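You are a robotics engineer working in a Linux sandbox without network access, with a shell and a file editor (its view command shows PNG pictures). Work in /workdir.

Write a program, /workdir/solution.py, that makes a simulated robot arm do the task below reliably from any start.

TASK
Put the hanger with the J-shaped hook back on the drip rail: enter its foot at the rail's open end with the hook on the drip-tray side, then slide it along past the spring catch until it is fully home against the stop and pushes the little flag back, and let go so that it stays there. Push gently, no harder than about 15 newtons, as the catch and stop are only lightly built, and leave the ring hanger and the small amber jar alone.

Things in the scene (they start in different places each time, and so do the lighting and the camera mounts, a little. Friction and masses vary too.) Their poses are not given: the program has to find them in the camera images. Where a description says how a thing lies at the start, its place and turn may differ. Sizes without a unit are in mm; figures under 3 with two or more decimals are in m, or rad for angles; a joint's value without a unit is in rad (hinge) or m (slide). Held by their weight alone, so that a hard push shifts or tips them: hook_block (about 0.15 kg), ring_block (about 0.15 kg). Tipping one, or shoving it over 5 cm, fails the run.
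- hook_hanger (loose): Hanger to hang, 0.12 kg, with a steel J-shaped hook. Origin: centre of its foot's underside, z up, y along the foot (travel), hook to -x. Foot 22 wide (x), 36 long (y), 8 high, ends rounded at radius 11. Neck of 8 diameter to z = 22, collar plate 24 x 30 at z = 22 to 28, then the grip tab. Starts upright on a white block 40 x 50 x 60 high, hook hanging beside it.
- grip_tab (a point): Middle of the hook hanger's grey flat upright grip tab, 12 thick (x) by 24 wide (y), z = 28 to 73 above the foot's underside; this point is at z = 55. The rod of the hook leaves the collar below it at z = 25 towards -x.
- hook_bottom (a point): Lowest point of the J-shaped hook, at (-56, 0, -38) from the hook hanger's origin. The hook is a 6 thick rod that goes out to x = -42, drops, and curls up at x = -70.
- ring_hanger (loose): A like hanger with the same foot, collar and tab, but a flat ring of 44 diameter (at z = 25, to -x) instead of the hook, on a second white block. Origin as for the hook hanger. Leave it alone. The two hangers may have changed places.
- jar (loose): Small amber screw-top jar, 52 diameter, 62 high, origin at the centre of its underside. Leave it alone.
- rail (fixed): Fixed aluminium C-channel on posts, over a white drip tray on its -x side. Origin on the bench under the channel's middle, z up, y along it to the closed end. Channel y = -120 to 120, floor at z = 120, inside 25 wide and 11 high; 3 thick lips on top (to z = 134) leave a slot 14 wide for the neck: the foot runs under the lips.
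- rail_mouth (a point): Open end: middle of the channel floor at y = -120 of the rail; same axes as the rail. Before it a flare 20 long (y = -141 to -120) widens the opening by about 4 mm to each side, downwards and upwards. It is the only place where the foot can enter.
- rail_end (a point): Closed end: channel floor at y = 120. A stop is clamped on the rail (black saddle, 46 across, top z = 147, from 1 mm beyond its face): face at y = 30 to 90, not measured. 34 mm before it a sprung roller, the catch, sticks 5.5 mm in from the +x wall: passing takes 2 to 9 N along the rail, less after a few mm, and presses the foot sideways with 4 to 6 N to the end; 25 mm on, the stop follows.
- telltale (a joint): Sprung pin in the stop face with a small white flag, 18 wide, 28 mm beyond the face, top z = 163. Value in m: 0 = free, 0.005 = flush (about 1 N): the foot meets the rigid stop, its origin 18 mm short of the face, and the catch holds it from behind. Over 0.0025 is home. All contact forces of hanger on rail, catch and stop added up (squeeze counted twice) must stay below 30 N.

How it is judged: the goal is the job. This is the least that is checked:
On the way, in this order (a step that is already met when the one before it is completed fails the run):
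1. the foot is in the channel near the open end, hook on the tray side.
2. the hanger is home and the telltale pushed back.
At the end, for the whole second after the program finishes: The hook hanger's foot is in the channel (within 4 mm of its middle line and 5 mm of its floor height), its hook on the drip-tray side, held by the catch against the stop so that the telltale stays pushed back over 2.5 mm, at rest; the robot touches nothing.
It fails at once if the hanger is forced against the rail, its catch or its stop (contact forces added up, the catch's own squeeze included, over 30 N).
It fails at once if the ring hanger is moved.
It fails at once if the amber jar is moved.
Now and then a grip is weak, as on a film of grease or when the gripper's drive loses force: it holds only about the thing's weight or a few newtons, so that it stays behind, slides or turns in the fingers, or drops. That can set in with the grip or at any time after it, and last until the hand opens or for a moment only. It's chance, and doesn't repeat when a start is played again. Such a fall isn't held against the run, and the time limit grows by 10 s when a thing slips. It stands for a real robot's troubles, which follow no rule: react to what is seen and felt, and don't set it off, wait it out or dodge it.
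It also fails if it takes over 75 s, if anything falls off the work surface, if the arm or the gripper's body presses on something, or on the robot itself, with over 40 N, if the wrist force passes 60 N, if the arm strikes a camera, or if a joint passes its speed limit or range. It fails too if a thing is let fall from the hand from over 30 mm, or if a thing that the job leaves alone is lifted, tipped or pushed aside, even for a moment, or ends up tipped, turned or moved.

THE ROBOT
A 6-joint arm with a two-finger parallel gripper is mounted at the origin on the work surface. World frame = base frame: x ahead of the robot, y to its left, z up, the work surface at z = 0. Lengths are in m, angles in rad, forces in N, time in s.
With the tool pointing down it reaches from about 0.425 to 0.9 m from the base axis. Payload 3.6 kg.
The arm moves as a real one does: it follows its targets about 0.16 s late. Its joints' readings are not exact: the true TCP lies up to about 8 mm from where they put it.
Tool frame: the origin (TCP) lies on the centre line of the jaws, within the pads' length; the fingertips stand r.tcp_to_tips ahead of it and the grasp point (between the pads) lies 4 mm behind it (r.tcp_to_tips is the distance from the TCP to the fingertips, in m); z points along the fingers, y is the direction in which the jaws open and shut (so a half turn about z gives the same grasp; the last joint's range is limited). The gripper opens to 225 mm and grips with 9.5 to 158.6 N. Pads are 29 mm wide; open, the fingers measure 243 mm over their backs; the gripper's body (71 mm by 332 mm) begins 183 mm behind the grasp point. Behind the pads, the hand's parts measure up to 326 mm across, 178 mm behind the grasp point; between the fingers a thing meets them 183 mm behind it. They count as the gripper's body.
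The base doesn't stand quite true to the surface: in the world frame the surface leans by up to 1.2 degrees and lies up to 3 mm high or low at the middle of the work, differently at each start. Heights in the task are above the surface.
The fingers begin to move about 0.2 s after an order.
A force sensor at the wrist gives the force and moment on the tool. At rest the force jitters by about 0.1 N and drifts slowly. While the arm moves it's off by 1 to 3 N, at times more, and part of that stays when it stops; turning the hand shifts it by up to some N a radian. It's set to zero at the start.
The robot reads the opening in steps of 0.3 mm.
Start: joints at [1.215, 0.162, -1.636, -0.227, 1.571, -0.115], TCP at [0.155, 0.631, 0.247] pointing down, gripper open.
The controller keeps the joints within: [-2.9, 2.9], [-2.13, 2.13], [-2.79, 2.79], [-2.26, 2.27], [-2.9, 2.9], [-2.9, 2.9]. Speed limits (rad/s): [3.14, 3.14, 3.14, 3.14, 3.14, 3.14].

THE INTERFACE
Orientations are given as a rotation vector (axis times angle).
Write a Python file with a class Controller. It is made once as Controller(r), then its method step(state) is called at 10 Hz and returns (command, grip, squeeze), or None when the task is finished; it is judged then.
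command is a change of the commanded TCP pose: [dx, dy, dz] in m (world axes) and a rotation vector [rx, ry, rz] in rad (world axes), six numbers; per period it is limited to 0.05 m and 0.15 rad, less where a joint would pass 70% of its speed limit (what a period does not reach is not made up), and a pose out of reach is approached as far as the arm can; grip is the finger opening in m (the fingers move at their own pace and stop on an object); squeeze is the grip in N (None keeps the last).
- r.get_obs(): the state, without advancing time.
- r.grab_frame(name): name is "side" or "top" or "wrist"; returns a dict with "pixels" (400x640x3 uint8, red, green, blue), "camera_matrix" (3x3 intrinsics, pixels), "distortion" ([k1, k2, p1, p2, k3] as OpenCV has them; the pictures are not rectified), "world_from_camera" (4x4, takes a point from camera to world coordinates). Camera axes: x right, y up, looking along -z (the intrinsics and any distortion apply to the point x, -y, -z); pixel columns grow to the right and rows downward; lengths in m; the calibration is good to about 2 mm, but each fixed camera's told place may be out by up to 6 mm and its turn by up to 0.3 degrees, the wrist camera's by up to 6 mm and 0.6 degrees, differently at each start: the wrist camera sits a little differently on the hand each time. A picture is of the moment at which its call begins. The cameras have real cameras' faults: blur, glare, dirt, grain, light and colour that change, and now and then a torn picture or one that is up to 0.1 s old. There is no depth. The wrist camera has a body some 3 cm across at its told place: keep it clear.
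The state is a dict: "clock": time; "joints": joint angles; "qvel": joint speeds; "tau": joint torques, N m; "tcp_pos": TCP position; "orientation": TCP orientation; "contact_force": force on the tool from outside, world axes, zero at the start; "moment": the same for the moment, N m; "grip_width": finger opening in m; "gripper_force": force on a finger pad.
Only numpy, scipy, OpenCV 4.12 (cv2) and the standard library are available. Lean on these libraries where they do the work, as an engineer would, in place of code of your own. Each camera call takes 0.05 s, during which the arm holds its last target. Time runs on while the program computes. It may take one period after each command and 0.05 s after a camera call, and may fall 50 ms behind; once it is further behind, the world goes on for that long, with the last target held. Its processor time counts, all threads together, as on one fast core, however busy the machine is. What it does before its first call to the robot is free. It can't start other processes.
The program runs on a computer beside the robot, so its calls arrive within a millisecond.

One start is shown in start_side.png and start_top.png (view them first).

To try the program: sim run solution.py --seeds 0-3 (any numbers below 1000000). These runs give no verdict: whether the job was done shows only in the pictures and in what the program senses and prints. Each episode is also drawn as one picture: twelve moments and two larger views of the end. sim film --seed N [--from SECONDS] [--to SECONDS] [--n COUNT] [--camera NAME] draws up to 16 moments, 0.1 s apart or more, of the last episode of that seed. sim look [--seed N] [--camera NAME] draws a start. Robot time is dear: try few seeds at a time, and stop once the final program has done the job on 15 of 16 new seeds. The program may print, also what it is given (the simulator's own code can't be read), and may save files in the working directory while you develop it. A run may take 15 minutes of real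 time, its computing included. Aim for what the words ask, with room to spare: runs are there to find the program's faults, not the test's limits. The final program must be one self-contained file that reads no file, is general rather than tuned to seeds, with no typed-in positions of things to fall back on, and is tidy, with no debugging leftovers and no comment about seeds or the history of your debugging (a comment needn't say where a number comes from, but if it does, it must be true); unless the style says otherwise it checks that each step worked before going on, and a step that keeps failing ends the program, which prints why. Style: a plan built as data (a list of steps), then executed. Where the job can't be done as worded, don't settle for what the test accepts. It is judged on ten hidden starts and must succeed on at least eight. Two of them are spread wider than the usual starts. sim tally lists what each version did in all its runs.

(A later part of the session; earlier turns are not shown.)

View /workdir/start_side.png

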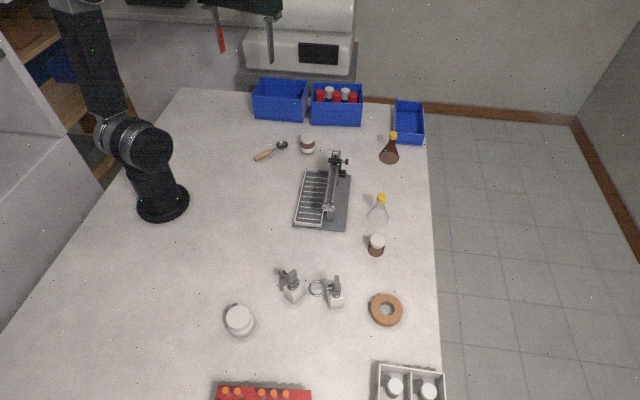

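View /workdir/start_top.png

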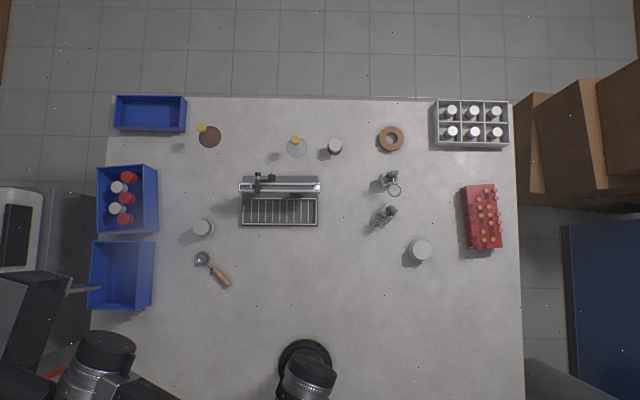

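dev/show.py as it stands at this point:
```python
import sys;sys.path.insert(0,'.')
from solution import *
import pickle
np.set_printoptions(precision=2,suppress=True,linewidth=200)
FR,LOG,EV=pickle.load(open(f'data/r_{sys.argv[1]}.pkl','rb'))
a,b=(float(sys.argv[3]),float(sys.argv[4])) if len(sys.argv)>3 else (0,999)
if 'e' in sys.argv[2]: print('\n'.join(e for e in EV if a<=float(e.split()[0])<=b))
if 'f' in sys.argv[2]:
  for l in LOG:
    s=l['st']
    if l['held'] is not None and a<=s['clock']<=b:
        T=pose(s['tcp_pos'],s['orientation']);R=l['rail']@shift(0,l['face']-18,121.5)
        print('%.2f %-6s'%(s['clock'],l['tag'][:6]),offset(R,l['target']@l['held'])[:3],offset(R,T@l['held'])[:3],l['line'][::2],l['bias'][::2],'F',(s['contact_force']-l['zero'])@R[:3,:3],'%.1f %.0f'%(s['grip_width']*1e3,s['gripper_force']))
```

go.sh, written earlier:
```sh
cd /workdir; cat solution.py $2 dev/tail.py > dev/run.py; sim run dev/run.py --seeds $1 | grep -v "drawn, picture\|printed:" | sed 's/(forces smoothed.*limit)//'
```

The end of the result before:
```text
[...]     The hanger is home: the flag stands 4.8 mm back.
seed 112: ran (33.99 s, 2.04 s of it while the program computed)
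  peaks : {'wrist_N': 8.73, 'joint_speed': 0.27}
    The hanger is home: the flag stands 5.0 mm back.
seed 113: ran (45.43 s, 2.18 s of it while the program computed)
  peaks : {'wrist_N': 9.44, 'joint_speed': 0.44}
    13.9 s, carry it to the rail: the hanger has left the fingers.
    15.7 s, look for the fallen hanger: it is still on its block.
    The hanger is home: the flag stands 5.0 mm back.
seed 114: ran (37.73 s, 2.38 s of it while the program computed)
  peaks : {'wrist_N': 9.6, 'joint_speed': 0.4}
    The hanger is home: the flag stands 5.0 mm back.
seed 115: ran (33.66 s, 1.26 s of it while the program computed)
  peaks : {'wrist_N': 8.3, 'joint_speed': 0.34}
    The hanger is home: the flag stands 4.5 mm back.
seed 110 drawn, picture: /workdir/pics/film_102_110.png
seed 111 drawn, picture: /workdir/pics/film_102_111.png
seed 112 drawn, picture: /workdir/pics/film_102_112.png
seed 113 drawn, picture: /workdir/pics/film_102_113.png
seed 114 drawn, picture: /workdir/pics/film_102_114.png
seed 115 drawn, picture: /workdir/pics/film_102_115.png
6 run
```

```bash
cd /workdir && bash dev/go.sh 111 | cut -c1-600 | sed 's/array//g' | tee /tmp/o; id=$(grep -o "ID [0-9]*" /tmp/o | cut -c4-); python3 dev/show.py $id f 16 33 | cut -c1-130
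```

```text
seed 111: ran (44.29 s, 2.04 s of it while the program computed)
  peaks : {'wrist_N': 12.62, 'joint_speed': 0.38}
    26.0 s, slide to the catch: the foot is stuck.
    The hanger is home: the flag stands 4.8 mm back.
    ID 21321 | max|F| (([-6.08, -6.86, -0.59]), ([ 0.68,  0.24, 13.12]), ([ 0.61,  0.  , -0.5 ])) | survey@0.0 calibr@0.6 measur@3.3 find t@3.5 measur@7.3 grasp @10.2 lift i@12.4 carry @13.3 line u@17.4 enter @18.6 slide @22.4 regras@26.0 slide @30.6 pass t@30.8 push i@37.7 let go@40.4 check @42.7
1 run
16.02 carry  [   0.   -224.33   70.5 ] [   1.34 -226.67   71.64] [0. 0.] [0. 0.] F [ 0.36  1.73 -1.48] 11.7 90
16.12 carry  [   0.   -224.33   70.5 ] [   0.86 -224.81   71.19] [0. 0.] [0. 0.] F [-0.29  0.56 -1.37] 11.7 90
16.27 carry  [  -0.   -224.33   67.92] [   0.34 -224.31   70.63] [0. 0.] [0. 0.] F [ 0.42 -0.11 -0.25] 11.7 90
16.38 carry  [   0.   -224.33   61.12] [  -1.69 -223.38   68.  ] [0. 0.] [0. 0.] F [-0.33  0.11 -1.08] 11.7 90
16.48 carry  [  -0.   -224.33   51.52] [  -1.37 -223.52   64.5 ] [0. 0.] [0. 0.] F [-1.68  0.37  1.05] 11.7 90
16.57 carry  [  -0.   -224.33   40.5 ] [  -0.12 -224.03   57.51] [0. 0.] [0. 0.] F [-0.06  0.45  0.54] 11.7 90
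16.68 carry  [   0.   -224.33   29.48] [  -0.2  -223.9    46.89] [0. 0.] [0. 0.] F [-0.08  0.41 -0.66] 11.7 90
16.77 carry  [   0.   -224.33   19.87] [  -0.29 -223.79   36.  ] [0. 0.] [0. 0.] F [ 0.08  0.2  -1.17] 11.7 90
16.88 carry  [   0.   -224.33   13.08] [  -0.35 -223.66   25.98] [0. 0.] [0. 0.] F [-0.01  0.19 -2.5 ] 11.7 90
16.98 carry  [  -0.   -224.33   10.5 ] [  -0.24 -223.65   18.01] [0. 0.] [0. 0.] F [ 0.25  0.3  -2.35] 11.7 90
17.07 carry  [  -0.   -224.33   10.5 ] [  -0.1  -223.67   13.22] [0. 0.] [0. 0.] F [-0.05  0.28 -2.09] 11.7 90
17.18 carry  [  -0.   -224.33   10.5 ] [   0.11 -223.75   11.5 ] [0. 0.] [0. 0.] F [ 0.06  0.17 -1.44] 11.7 90
17.27 carry  [  -0.   -224.33   10.5 ] [   0.3  -223.83   11.05] [0. 0.] [0. 0.] F [-0.05 -0.09 -1.35] 11.7 90
17.38 carry  [  -0.   -224.33   10.5 ] [   0.37 -223.86   10.89] [0. 0.] [0. 0.] F [-0.07  0.07 -1.09] 11.7 90
17.68 line u [  -0.67 -223.44   10.22] [  -0.38 -223.23   11.46] [0. 0.] [0. 0.] F [-0.14  0.15 -0.86] 11.7 90
17.77 line u [  -0.48 -222.86    7.53] [  -0.32 -223.24   10.68] [0. 0.] [0. 0.] F [-0.11 -0.19 -0.54] 11.7 90
17.88 line u [  -0.26 -222.16    4.32] [  -0.34 -223.34    8.66] [0. 0.] [0. 0.] F [ 0.03  0.33 -0.68] 11.7 90
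17.98 line u [  -0.08 -221.57    1.63] [  -0.39 -223.19    5.78] [0. 0.] [0. 0.] F [-0.33 -0.53 -1.19] 11.7 90
18.07 line u [   0.   -221.33    0.5 ] [  -0.22 -222.33    3.  ] [0. 0.] [0. 0.] F [-0.   -0.12 -1.41] 11.7 90
18.18 line u [   0.   -221.33    0.5 ] [  -0.07 -221.72    1.28] [0. 0.] [0. 0.] F [ 0.09  0.14 -1.7 ] 11.7 90
18.27 line u [   0.   -221.33    0.5 ] [   0.09 -221.43    0.74] [0. 0.] [0. 0.] F [-0.1  0.1 -1.4] 11.7 90
18.38 line u [   0.   -221.33    0.5 ] [   0.22 -221.31    0.68] [0. 0.] [0. 0.] F [-0.14 -0.07 -1.18] 11.7 90
18.48 line u [   0.   -221.33    0.5 ] [   0.24 -221.24    0.67] [0. 0.] [0. 0.] F [-0.08  0.16 -0.99] 11.7 90
18.57 line u [   0.   -221.33    0.5 ] [   0.25 -221.21    0.66] [0. 0.] [0. 0.] F [ 0.24 -0.05 -0.96] 11.7 90
18.68 enter  [  -0.09 -219.32    0.45] [   0.24 -221.05    0.62] [0. 0.] [0. 0.] F [-0.16 -0.25  0.09] 11.7 90
18.82 enter  [  -0.08 -217.32    0.46] [   0.1  -219.41    0.08] [0. 0.] [0. 0.] F [-0.13  0.06 -0.13] 11.7 90
18.98 enter  [   0.01 -215.34    0.63] [   0.   -217.39   -0.5 ] [0. 0.] [0. 0.] F [ 0.02 -0.05 -0.11] 11.7 90
19.12 enter  [   0.09 -214.57    0.8 ] [  -0.04 -215.45   -1.01] [0. 0.] [0. 0.] F [ 0.09  0.06 -0.08] 11.7 90
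19.27 enter  [   0.15 -214.49    0.95] [   0.16 -214.53   -0.52] [0. 0.] [0. 0.] F [ 0.01 -0.16 -0.  ] 11.7 90
19.43 enter  [   0.04 -213.75    0.81] [   0.52 -214.4     0.53] [0. 0.] [0. 0.] F [ 0.11 -0.19  0.03] 11.7 90
19.57 enter  [  -0.16 -211.75    0.49] [   0.62 -213.77    0.94] [0. 0.] [0. 0.] F [ 0.03 -0.18  0.33] 11.7 90
19.73 enter  [  -0.23 -210.37    0.37] [   0.6  -212.16    0.92] [0. 0.] [0. 0.] F [-0.25  0.02 -0.14] 11.7 90
19.88 enter  [  -0.22 -208.92    0.37] [   0.63 -210.71    0.9 ] [0. 0.] [0. 0.] F [-0.21 -0.05  0.04] 11.7 90
20.02 enter  [  -0.22 -207.5     0.38] [   0.7  -209.3     0.94] [0. 0.] [0. 0.] F [ 0.65 -0.2  -0.26] 11.7 90
20.18 enter  [  -0.25 -206.29    0.37] [   0.77 -207.93    1.  ] [0. 0.] [0. 0.] F [-0.12 -0.29 -0.16] 11.7 90
20.32 enter  [  -0.28 -205.28    0.35] [   0.47 -206.58    0.83] [0. 0.] [0. 0.] F [-0.05 -0.32 -0.23] 11.7 90
20.48 enter  [  -0.17 -203.46    0.4 ] [   0.12 -205.34    0.59] [0. 0.] [0. 0.] F [-0.18 -0.48 -0.11] 11.7 90
20.62 enter  [  -0.04 -201.47    0.47] [   0.14 -203.64    0.6 ] [0. 0.] [0. 0.] F [ 0.03 -0.27  0.22] 11.7 90
20.77 enter  [  -0.05 -199.47    0.47] [   0.19 -201.68    0.62] [0. 0.] [0. 0.] F [-0.02 -0.12 -0.17] 11.7 90
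20.93 enter  [  -0.07 -197.47    0.46] [   0.17 -199.66    0.6 ] [0. 0.] [0. 0.] F [ 0.07 -0.56  0.  ] 11.7 90
21.07 enter  [  -0.06 -195.47    0.47] [   0.16 -197.65    0.6 ] [0. 0.] [0. 0.] F [ 0.06 -0.41 -0.08] 11.7 90
21.23 enter  [  -0.06 -193.47    0.47] [   0.15 -195.67    0.6 ] [0. 0.] [0. 0.] F [-0.04 -0.27 -0.07] 11.7 90
21.38 enter  [  -0.05 -192.32    0.47] [   0.15 -193.73    0.6 ] [0. 0.] [0. 0.] F [ 0.18  0.03 -0.17] 11.7 90
21.52 enter  [  -0.05 -188.32    0.47] [   0.17 -192.2     0.61] [0. 0.] [0. 0.] F [-0.03 -0.54  0.13] 11.7 90
21.68 enter  [  -0.06 -184.32    0.47] [   0.14 -188.78    0.6 ] [0. 0.] [0. 0.] F [ 0.25 -0.37 -0.01] 11.7 90
21.82 enter  [  -0.05 -180.32    0.47] [   0.14 -184.81    0.6 ] [0. 0.] [0. 0.] F [ 0.09 -0.45 -0.44] 11.7 90
21.98 enter  [  -0.05 -176.32    0.47] [   0.15 -180.82    0.61] [0. 0.] [0. 0.] F [ 0.1  -0.67  0.19] 11.7 90
22.12 enter  [  -0.06 -172.32    0.47] [   0.15 -176.84    0.61] [0. 0.] [0. 0.] F [-0.17 -0.37 -0.29] 11.7 90
22.27 enter  [  -0.05 -168.32    0.47] [   0.15 -172.85    0.61] [0. 0.] [0. 0.] F [-0.61 -0.2  -0.23] 11.7 90
22.43 enter  [  -0.05 -165.32    0.47] [   0.14 -168.94    0.6 ] [0. 0.] [0. 0.] F [ 0.13  0.24 -0.4 ] 11.7 90
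22.57 slide  [  -0.05 -160.32    0.47] [   0.15 -165.58    0.6 ] [0. 0.] [0. 0.] F [ 0.11 -0.6  -0.09] 11.7 90
22.73 slide  [  -0.05 -155.32    0.47] [   0.14 -161.      0.61] [0. 0.] [0. 0.] F [-0.05 -0.31 -0.22] 11.7 90
22.88 slide  [  -0.05 -150.32    0.47] [   0.14 -156.04    0.6 ] [0. 0.] [0. 0.] F [ 0.26 -0.74 -0.02] 11.7 90
23.02 slide  [  -0.05 -145.32    0.47] [   0.14 -151.04    0.6 ] [0. 0.] [0. 0.] F [ 0.41 -0.25  0.17] 11.7 90
23.18 slide  [  -0.05 -140.32    0.47] [   0.13 -146.06    0.6 ] [0. 0.] [0. 0.] F [ 0.14 -0.13 -0.29] 11.7 90
23.32 slide  [  -0.05 -135.32    0.47] [   0.13 -141.07    0.6 ] [0. 0.] [0. 0.] F [ 0.04 -0.6  -0.04] 11.7 90
23.48 slide  [  -0.05 -130.32    0.47] [   0.15 -136.1     0.61] [0. 0.] [0. 0.] F [-0.07 -0.53  0.22] 11.7 90
23.62 slide  [  -0.05 -125.32    0.47] [   0.13 -131.11    0.6 ] [0. 0.] [0. 0.] F [ 0.06 -0.37 -0.14] 11.7 90
23.77 slide  [  -0.05 -120.32    0.47] [   0.13 -126.12    0.6 ] [0. 0.] [0. 0.] F [-0.36 -0.2  -0.23] 11.7 90
23.93 slide  [  -0.05 -115.32    0.47] [   0.13 -121.14    0.61] [0. 0.] [0. 0.] F [-0.37 -0.81 -0.27] 11.7 90
24.07 slide  [  -0.05 -110.32    0.47] [   0.13 -116.15    0.59] [0. 0.] [0. 0.] F [-0.1  -0.4  -0.35] 11.7 90
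24.23 slide  [  -0.05 -105.32    0.47] [   0.13 -111.17    0.6 ] [0. 0.] [0. 0.] F [ 0.2  -0.1   0.33] 11.7 90
24.38 slide  [  -0.05 -100.32    0.47] [   0.13 -106.19    0.6 ] [0. 0.] [0. 0.] F [-0.34 -0.33  0.12] 11.7 90
24.52 slide  [ -0.05 -95.32   0.47] [   0.19 -100.94    0.61] [0. 0.] [0. 0.] F [ 0.26 -0.27  0.  ] 11.7 90
24.68 slide  [ -0.07 -90.32   0.47] [  0.16 -95.97   0.59] [0. 0.] [0. 0.] F [-0.21 -0.38 -0.44] 11.7 90
24.82 slide  [ -0.06 -85.32   0.47] [  0.16 -90.99   0.6 ] [0. 0.] [0. 0.] F [-0.   -0.79  0.12] 11.7 90
24.98 slide  [ -0.06 -80.32   0.47] [  0.16 -85.99   0.62] [0. 0.] [0. 0.] F [ 0.08 -0.34  0.07] 11.7 90
25.12 slide  [ -0.06 -75.32   0.46] [  0.14 -80.74   0.64] [0. 0.] [0. 0.] F [-0.01 -0.43 -0.09] 11.7 90
25.27 slide  [ -0.06 -70.32   0.46] [  0.06 -75.74   0.69] [0. 0.] [0. 0.] F [-0.32 -0.55 -0.44] 11.7 90
25.43 slide  [ -0.04 -65.32   0.44] [ -0.12 -70.75   0.69] [0. 0.] [0. 0.] F [-0.01 -0.39 -0.11] 11.7 90
25.57 slide  [  0.02 -60.32   0.44] [ -0.32 -65.74   0.72] [0. 0.] [0. 0.] F [ 0.01 -0.49 -0.25] 11.7 90
25.73 slide  [  0.07 -55.32   0.43] [ -0.58 -60.75   0.75] [0. 0.] [0. 0.] F [ 0.32 -0.6   0.13] 11.7 90
25.88 slide  [  0.15 -51.11   0.43] [ -0.92 -55.79   0.68] [0. 0.] [0. 0.] F [ 0.68 -0.49  1.  ] 11.7 90
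26.02 slide  [  0.26 -48.75   0.45] [ -1.23 -51.68   0.04] [0. 0.] [0. 0.] F [-0.05 -2.3  13.12] 11.7 90
26.18 regras [  0.26 -48.75   0.45] [ -1.15 -49.13   0.04] [0. 0.] [0. 0.] F [-0.17 -2.13 13.55] 11.7 90
26.27 regras [  0.26 -48.75   0.45] [ -1.16 -48.67   0.02] [0. 0.] [0. 0.] F [-0.13 -2.11 13.63] 11.7 90
26.38 regras [  0.26 -48.75   0.45] [ -1.39 -48.4   -0.41] [0. 0.] [0. 0.] F [ 0.46 -0.11  2.51] 20.0 0
26.48 regras [  0.26 -48.75   0.45] [ -1.51 -48.36  -0.75] [0. 0.] [0. 0.] F [-0.07 -0.14  1.54] 32.9 0
26.57 regras [  0.26 -48.75   0.45] [ -1.6  -48.36  -1.02] [0. 0.] [0. 0.] F [ 0.24 -0.13  1.43] 42.3 0
26.68 regras [  0.26 -48.75   0.45] [ -0.93 -48.41  -0.48] [0. 0.] [0. 0.] F [0.19 0.04 1.35] 43.8 0
26.77 regras [  0.26 -48.75   0.45] [ -0.49 -48.45  -0.11] [0. 0.] [0. 0.] F [-0.11  0.05  1.48] 44.0 0
26.98 regras [  0.13 -49.16   0.11] [ -0.19 -48.47   0.13] [0. 0.] [0. 0.] F [0.11 0.06 1.49] 44.0 0
27.07 regras [ -0.01 -49.58  -0.23] [ -0.2  -48.47   0.11] [0. 0.] [0. 0.] F [ 0.05 -0.02  1.58] 44.0 0
27.18 regras [ -0.01 -49.58  -0.23] [ -0.19 -48.46   0.12] [0. 0.] [0. 0.] F [ 0.11 -0.13  1.34] 44.0 0
27.27 regras [ -0.01 -49.58  -0.23] [  0.36 -48.3    0.42] [0. 0.] [0. 0.] F [0.25 0.2  1.91] 44.0 0
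27.38 regras [ -0.01 -49.58  -0.23] [  0.68 -48.14   0.59] [0. 0.] [0. 0.] F [ 0.23 -0.09  1.7 ] 44.0 0
27.48 regras [ -0.01 -49.58  -0.23] [  0.87 -48.35   0.7 ] [0. 0.] [0. 0.] F [0.1  0.08 1.6 ] 44.0 0
27.57 regras [ -0.01 -49.58  -0.23] [  0.99 -48.78   0.75] [0. 0.] [0. 0.] F [ 0.06 -0.    1.37] 44.0 0
27.68 regras [ -0.01 -49.58  -0.23] [  1.08 -49.11   0.78] [0. 0.] [0. 0.] F [-0.03 -0.03  1.66] 44.0 0
27.77 regras [ -0.01 -49.58  -0.23] [  1.14 -49.33   0.8 ] [0. 0.] [0. 0.] F [-0.02  0.08  1.4 ] 44.0 0
27.88 regras [ -0.01 -49.58  -0.23] [  1.17 -49.46   0.81] [0. 0.] [0. 0.] F [ 0.19 -0.19  1.33] 44.0 0
27.98 regras [ -0.01 -49.58  -0.23] [  1.18 -49.51   0.81] [0. 0.] [0. 0.] F [ 0.21 -0.14  1.26] 44.0 0
28.07 regras [ -0.01 -49.58  -0.23] [  1.19 -49.53   0.82] [0. 0.] [0. 0.] F [-0.04  0.14  1.38] 44.0 0
28.18 regras [ -0.01 -49.58  -0.23] [  1.2  -49.54   0.82] [0. 0.] [0. 0.] F [-0.05  0.01  1.45] 44.0 0
28.27 regras [ -0.01 -49.58  -0.23] [  1.2  -49.55   0.83] [0. 0.] [0. 0.] F [ 0.1  -0.03  1.4 ] 44.0 0
28.38 regras [ -0.01 -49.58  -0.23] [  1.2  -49.54   0.82] [0. 0.] [0. 0.] F [ 0.13 -0.09  1.13] 44.0 0
28.48 regras [ -0.01 -49.58  -0.23] [  1.17 -49.55   0.78] [0. 0.] [0. 0.] F [-0.14 -0.25  2.02] 44.0 0
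28.57 regras [ -0.01 -49.58  -0.23] [  0.56 -49.5    0.19] [0. 0.] [0. 0.] F [-0.17  0.04  1.35] 44.0 0
28.68 regras [  0.56 -49.5    0.19] [  0.41 -49.49   0.05] [0. 0.] [0. 0.] F [-0.12 -0.02  1.46] 44.0 0
28.77 regras [  0.56 -49.5    0.19] [  0.42 -49.36   0.06] [0. 0.] [0. 0.] F [0.07 0.08 1.23] 44.0 0
28.88 regras [  0.56 -49.5    0.19] [  0.43 -49.12   0.04] [0. 0.] [0. 0.] F [0.06 0.09 1.46] 44.0 0
28.98 regras [  0.56 -49.5    0.19] [  0.44 -49.11   0.06] [0. 0.] [0. 0.] F [0.11 0.03 1.58] 44.0 0
29.07 regras [  0.56 -49.5    0.19] [  0.43 -49.12   0.05] [0. 0.] [0. 0.] F [ 0.05 -0.29 -0.02] 44.0 0
29.18 regras [  0.56 -49.5    0.19] [  0.43 -49.12   0.04] [0. 0.] [0. 0.] F [ 0.02 -0.13 -0.03] 44.0 0
29.27 regras [  0.56 -49.5    0.19] [  0.44 -49.11   0.06] [0. 0.] [0. 0.] F [ 0.04 -0.28 -0.4 ] 35.8 0
29.38 regras [  0.56 -49.5    0.19] [  0.44 -49.12   0.06] [0. 0.] [0. 0.] F [-0.23 -0.25 -0.31] 22.9 0
29.48 regras [  0.56 -49.5    0.19] [  0.47 -49.22   0.07] [0. 0.] [0. 0.] F [-0.19 -0.36 -1.78] 11.7 89
29.57 regras [  0.56 -49.5    0.19] [  0.6  -49.39   0.13] [0. 0.] [0. 0.] F [ 0.05 -0.11 -1.48] 11.7 90
29.68 regras [  1.12 -48.74   0.  ] [  0.66 -48.62  -1.56] [ 0.61 -0.5 ] [0. 0.] F [-0.04 -0.1  -0.34] 11.7 90
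29.77 regras [  1.12 -48.74   0.  ] [  0.66 -48.62  -1.55] [ 0.61 -0.5 ] [0. 0.] F [-0.15  0.05 -0.32] 11.7 90
29.88 regras [  1.12 -48.74   0.  ] [  0.66 -48.63  -1.56] [ 0.61 -0.5 ] [0. 0.] F [ 0.08 -0.19 -0.2 ] 11.7 90
29.98 regras [  1.12 -48.74   0.  ] [  0.67 -48.62  -1.55] [ 0.61 -0.5 ] [0. 0.] F [ 0.23  0.01 -0.31] 11.7 90
30.07 regras [  1.12 -48.74   0.  ] [  0.66 -48.63  -1.56] [ 0.61 -0.5 ] [0. 0.] F [-0.04  0.01 -0.29] 11.7 90
30.18 regras [  1.12 -48.74   0.  ] [  0.67 -48.62  -1.55] [ 0.61 -0.5 ] [0. 0.] F [-0.06  0.05 -0.16] 11.7 90
30.27 regras [  1.12 -48.74   0.  ] [  0.67 -48.63  -1.55] [ 0.61 -0.5 ] [0. 0.] F [ 0.24 -0.26 -0.18] 11.7 90
30.38 regras [  1.12 -48.74   0.  ] [  0.81 -48.64  -1.16] [ 0.61 -0.5 ] [0. 0.] F [ 0.06 -0.13  0.19] 11.7 90
30.48 regras [  1.12 -48.74   0.  ] [  0.95 -48.64  -0.71] [ 0.61 -0.5 ] [0. 0.] F [-0.1  -0.18 -0.47] 11.7 90
30.57 regras [  1.12 -48.74   0.  ] [  1.06 -48.65  -0.4 ] [ 0.61 -0.5 ] [0. 0.] F [-0.09 -0.05 -0.1 ] 11.7 90
30.68 slide  [  1.02 -44.36   0.12] [  1.1  -48.66  -0.26] [ 0.61 -0.5 ] [0. 0.] F [ 0.15 -0.22  0.12] 11.7 90
30.82 slide  [  1.   -44.04   0.08] [  0.92 -46.4   -0.23] [ 0.61 -0.5 ] [0. 0.] F [-0.33 -0.08 -0.29] 11.7 90
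30.98 pass t [  1.05 -42.54   0.07] [  0.78 -44.71  -0.22] [ 0.61 -0.5 ] [0. 0.] F [-0.09 -0.35 -0.39] 11.7 90
31.12 pass t [  1.09 -41.04   0.07] [  0.6  -42.85  -0.21] [ 0.61 -0.5 ] [0. 0.] F [ 0.1  -0.26 -0.28] 11.7 90
31.27 pass t [  1.14 -39.54   0.07] [  0.42 -41.08  -0.22] [ 0.61 -0.5 ] [0. 0.] F [-0.02 -0.04 -0.13] 11.7 90
31.43 pass t [  1.19 -38.04   0.07] [  0.27 -39.46  -0.21] [ 0.61 -0.5 ] [0. 0.] F [-0.04 -0.32 -0.36] 11.7 90
31.57 pass t [  1.24 -36.54   0.07] [  0.72 -37.95   0.38] [ 0.61 -0.5 ] [0. 0.] F [ 0.04 -0.56  0.06] 11.7 90
31.73 pass t [  1.05 -35.03  -0.11] [  1.35 -36.51   1.13] [ 0.61 -0.5 ] [0. 0.] F [ 0.01  0.02 -0.52] 11.7 90
31.88 pass t [  0.78 -34.95  -0.34] [  1.1  -35.37   0.74] [ 0.61 -0.5 ] [0. 0.] F [-4.05 -4.48  0.34] 11.7 90
32.02 pass t [  0.78 -34.14  -0.36] [  0.92 -35.02   0.35] [ 0.61 -0.5 ] [-0.07 -0.15] F [-4.27 -5.31  0.31] 11.7 90
32.17 pass t [  0.84 -32.64  -0.28] [  0.77 -34.58   0.18] [ 0.61 -0.5 ] [-0.09 -0.18] F [-4.22 -5.77 -0.09] 11.7 90
32.33 pass t [  0.9  -31.14  -0.23] [  0.54 -33.19  -0.01] [ 0.61 -0.5 ] [-0.09 -0.18] F [-4.55 -4.92 -0.08] 11.7 90
32.48 pass t [  0.99 -29.64  -0.17] [  0.3  -31.66  -0.21] [ 0.61 -0.5 ] [-0.09 -0.18] F [-4.82 -4.34 -0.  ] 11.7 90
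32.62 pass t [  1.1  -28.14  -0.11] [  0.01 -30.12  -0.49] [ 0.61 -0.5 ] [-0.07 -0.18] F [-4.91 -3.42 -0.1 ] 11.7 90
32.77 pass t [  1.34 -27.13   0.05] [  0.38 -28.62  -0.16] [ 0.61 -0.5 ] [ 0.03 -0.1 ] F [-5.35 -3.06 -0.25] 11.7 90
32.92 pass t [  1.2  -25.63  -0.05] [  0.5  -27.45  -0.07] [ 0.61 -0.5 ] [ 0.03 -0.1 ] F [-5.51 -3.01 -0.47] 11.7 90
```

```bash
cd /workdir && sim run solution.py --seeds 116-120 | grep -v "printed:" | sed 's/(forces smoothed.*limit)//' | cut -c1-250
```

View /workdir/pics/film_102_113.png

```text
seed 116: ran (32.81 s, 0.91 s of it while the program computed)
  peaks : {'wrist_N': 8.17, 'joint_speed': 0.37}
    The hanger is home: the flag stands 4.8 mm back.
seed 117: ran (34.56 s, 1.26 s of it while the program computed)
  peaks : {'wrist_N': 8.15, 'joint_speed': 0.31}
    The hanger is home: the flag stands 4.5 mm back.
seed 118: ran (32.72 s, 0.92 s of it while the program computed)
  peaks : {'wrist_N': 8.76, 'joint_speed': 0.33}
    The hanger is home: the flag stands 5.3 mm back.
seed 119: ran (36.08 s, 1.48 s of it while the program computed)
  peaks : {'wrist_N': 8.81, 'joint_speed': 0.31}
    The hanger is home: the flag stands 4.8 mm back.
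seed 120: ran (36.48 s, 1.23 s of it while the program computed)
  peaks : {'wrist_N': 8.52, 'joint_speed': 0.36}
    The hanger is home: the flag stands 5.0 mm back.
seed 116 drawn, picture: /workdir/pics/film_108_116.png
seed 117 drawn, picture: /workdir/pics/film_108_117.png
seed 118 drawn, picture: /workdir/pics/film_108_118.png
seed 119 drawn, picture: /workdir/pics/film_108_119.png
seed 120 drawn, picture: /workdir/pics/film_108_120.png
5 run
```

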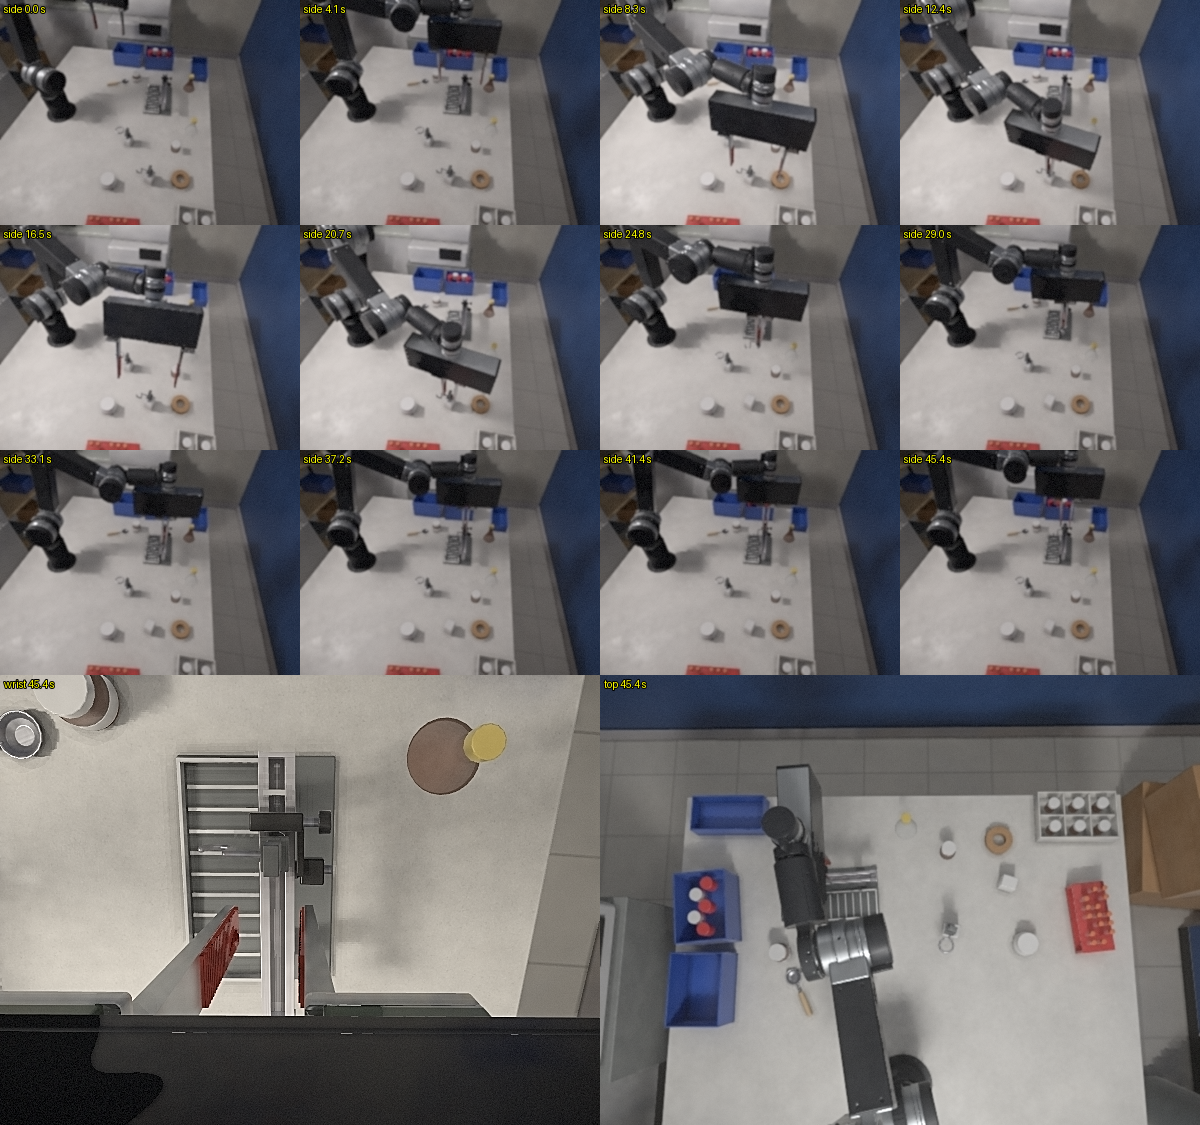

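```bash
cd /workdir && sim run solution.py --seeds 121-125 | grep -v "printed:" | sed 's/(forces smoothed.*limit)//' | cut -c1-250; sim tally | tail -7
```

```text
seed 121: ran (34.7 s, 1.7 s of it while the program computed)
  peaks : {'wrist_N': 8.53, 'joint_speed': 0.32}
    The hanger is home: the flag stands 5.0 mm back.
seed 122: ran (37.88 s, 2.28 s of it while the program computed)
  peaks : {'wrist_N': 7.88, 'joint_speed': 0.37}
    The hanger is home: the flag stands 5.0 mm back.
seed 123: ran (51.52 s, 2.97 s of it while the program computed)
  peaks : {'wrist_N': 8.69, 'joint_speed': 0.7}
    16.6 s, measure the hanger: from close by this is not the hook hanger.
    The hanger is home: the flag stands 5.0 mm back.
seed 124: ran (41.17 s, 1.32 s of it while the program computed)
  peaks : {'wrist_N': 9.05, 'joint_speed': 0.42}
    The hanger is home: the flag stands 5.2 mm back.
seed 125: ran (34.65 s, 1.45 s of it while the program computed)
  peaks : {'wrist_N': 8.95, 'joint_speed': 0.27}
    The hanger is home: the flag stands 5.0 mm back.
seed 121 drawn, picture: /workdir/pics/film_113_121.png
seed 122 drawn, picture: /workdir/pics/film_113_122.png
seed 123 drawn, picture: /workdir/pics/film_113_123.png
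seed 124 drawn, picture: /workdir/pics/film_113_124.png
seed 125 drawn, picture: /workdir/pics/film_113_125.png
5 run
version 13, dev/run.py: 2 runs, on seeds 1,3; peak wrist force 9 N, highest fall 135 mm, largest shift of a thing to be left alone 0 mm
version 14, dev/run.py: 1 runs, on seeds 21; peak wrist force 8 N, highest fall 0 mm, largest shift of a thing to be left alone 0 mm
version 15, solution.py: 10 runs, on seeds 100-109; peak wrist force 19 N, highest fall 0 mm, largest shift of a thing to be left alone 0 mm
version 16, dev/run.py: 1 runs, on seeds 106; peak wrist force 18 N, highest fall 0 mm, largest shift of a thing to be left alone 0 mm
version 17, dev/run.py: 3 runs, on seeds 2,104,106; peak wrist force 9 N, highest fall 0 mm, largest shift of a thing to be left alone 0 mm
version 18, solution.py as it stands: 16 runs, on seeds 110-125; peak wrist force 12 N, highest fall 0 mm, largest shift of a thing to be left alone 0 mm
version 19, dev/run.py: 1 runs, on seeds 111; peak wrist force 13 N, highest fall 0 mm, largest shift of a thing to be left alone 0 mm
```

View /workdir/pics/film_113_123.png

```bash
cd /workdir && grep -n -i "seed\|open(\|pickle\|debug\|TODO" solution.py; grep -n "^import\|^from" solution.py; wc -l solution.py
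```

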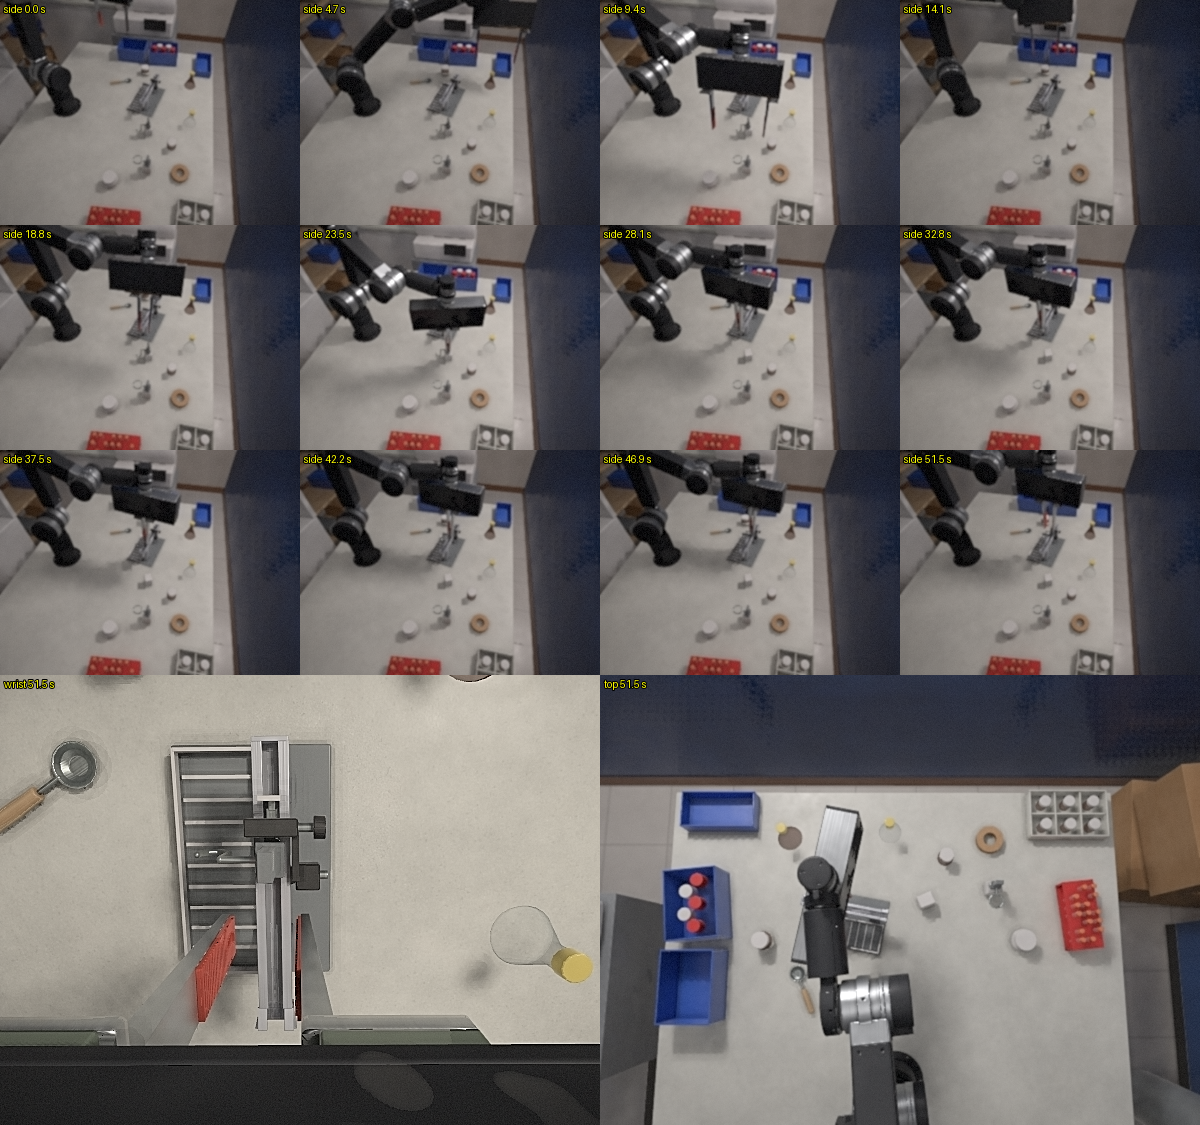

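```text
7:import collections
8:import functools
9:import itertools
11:import cv2
12:import numpy as np
13:from scipy.ndimage import maximum_filter
14:from scipy.optimize import least_squares
15:from scipy.spatial.transform import Rotation
1025 solution.py
```

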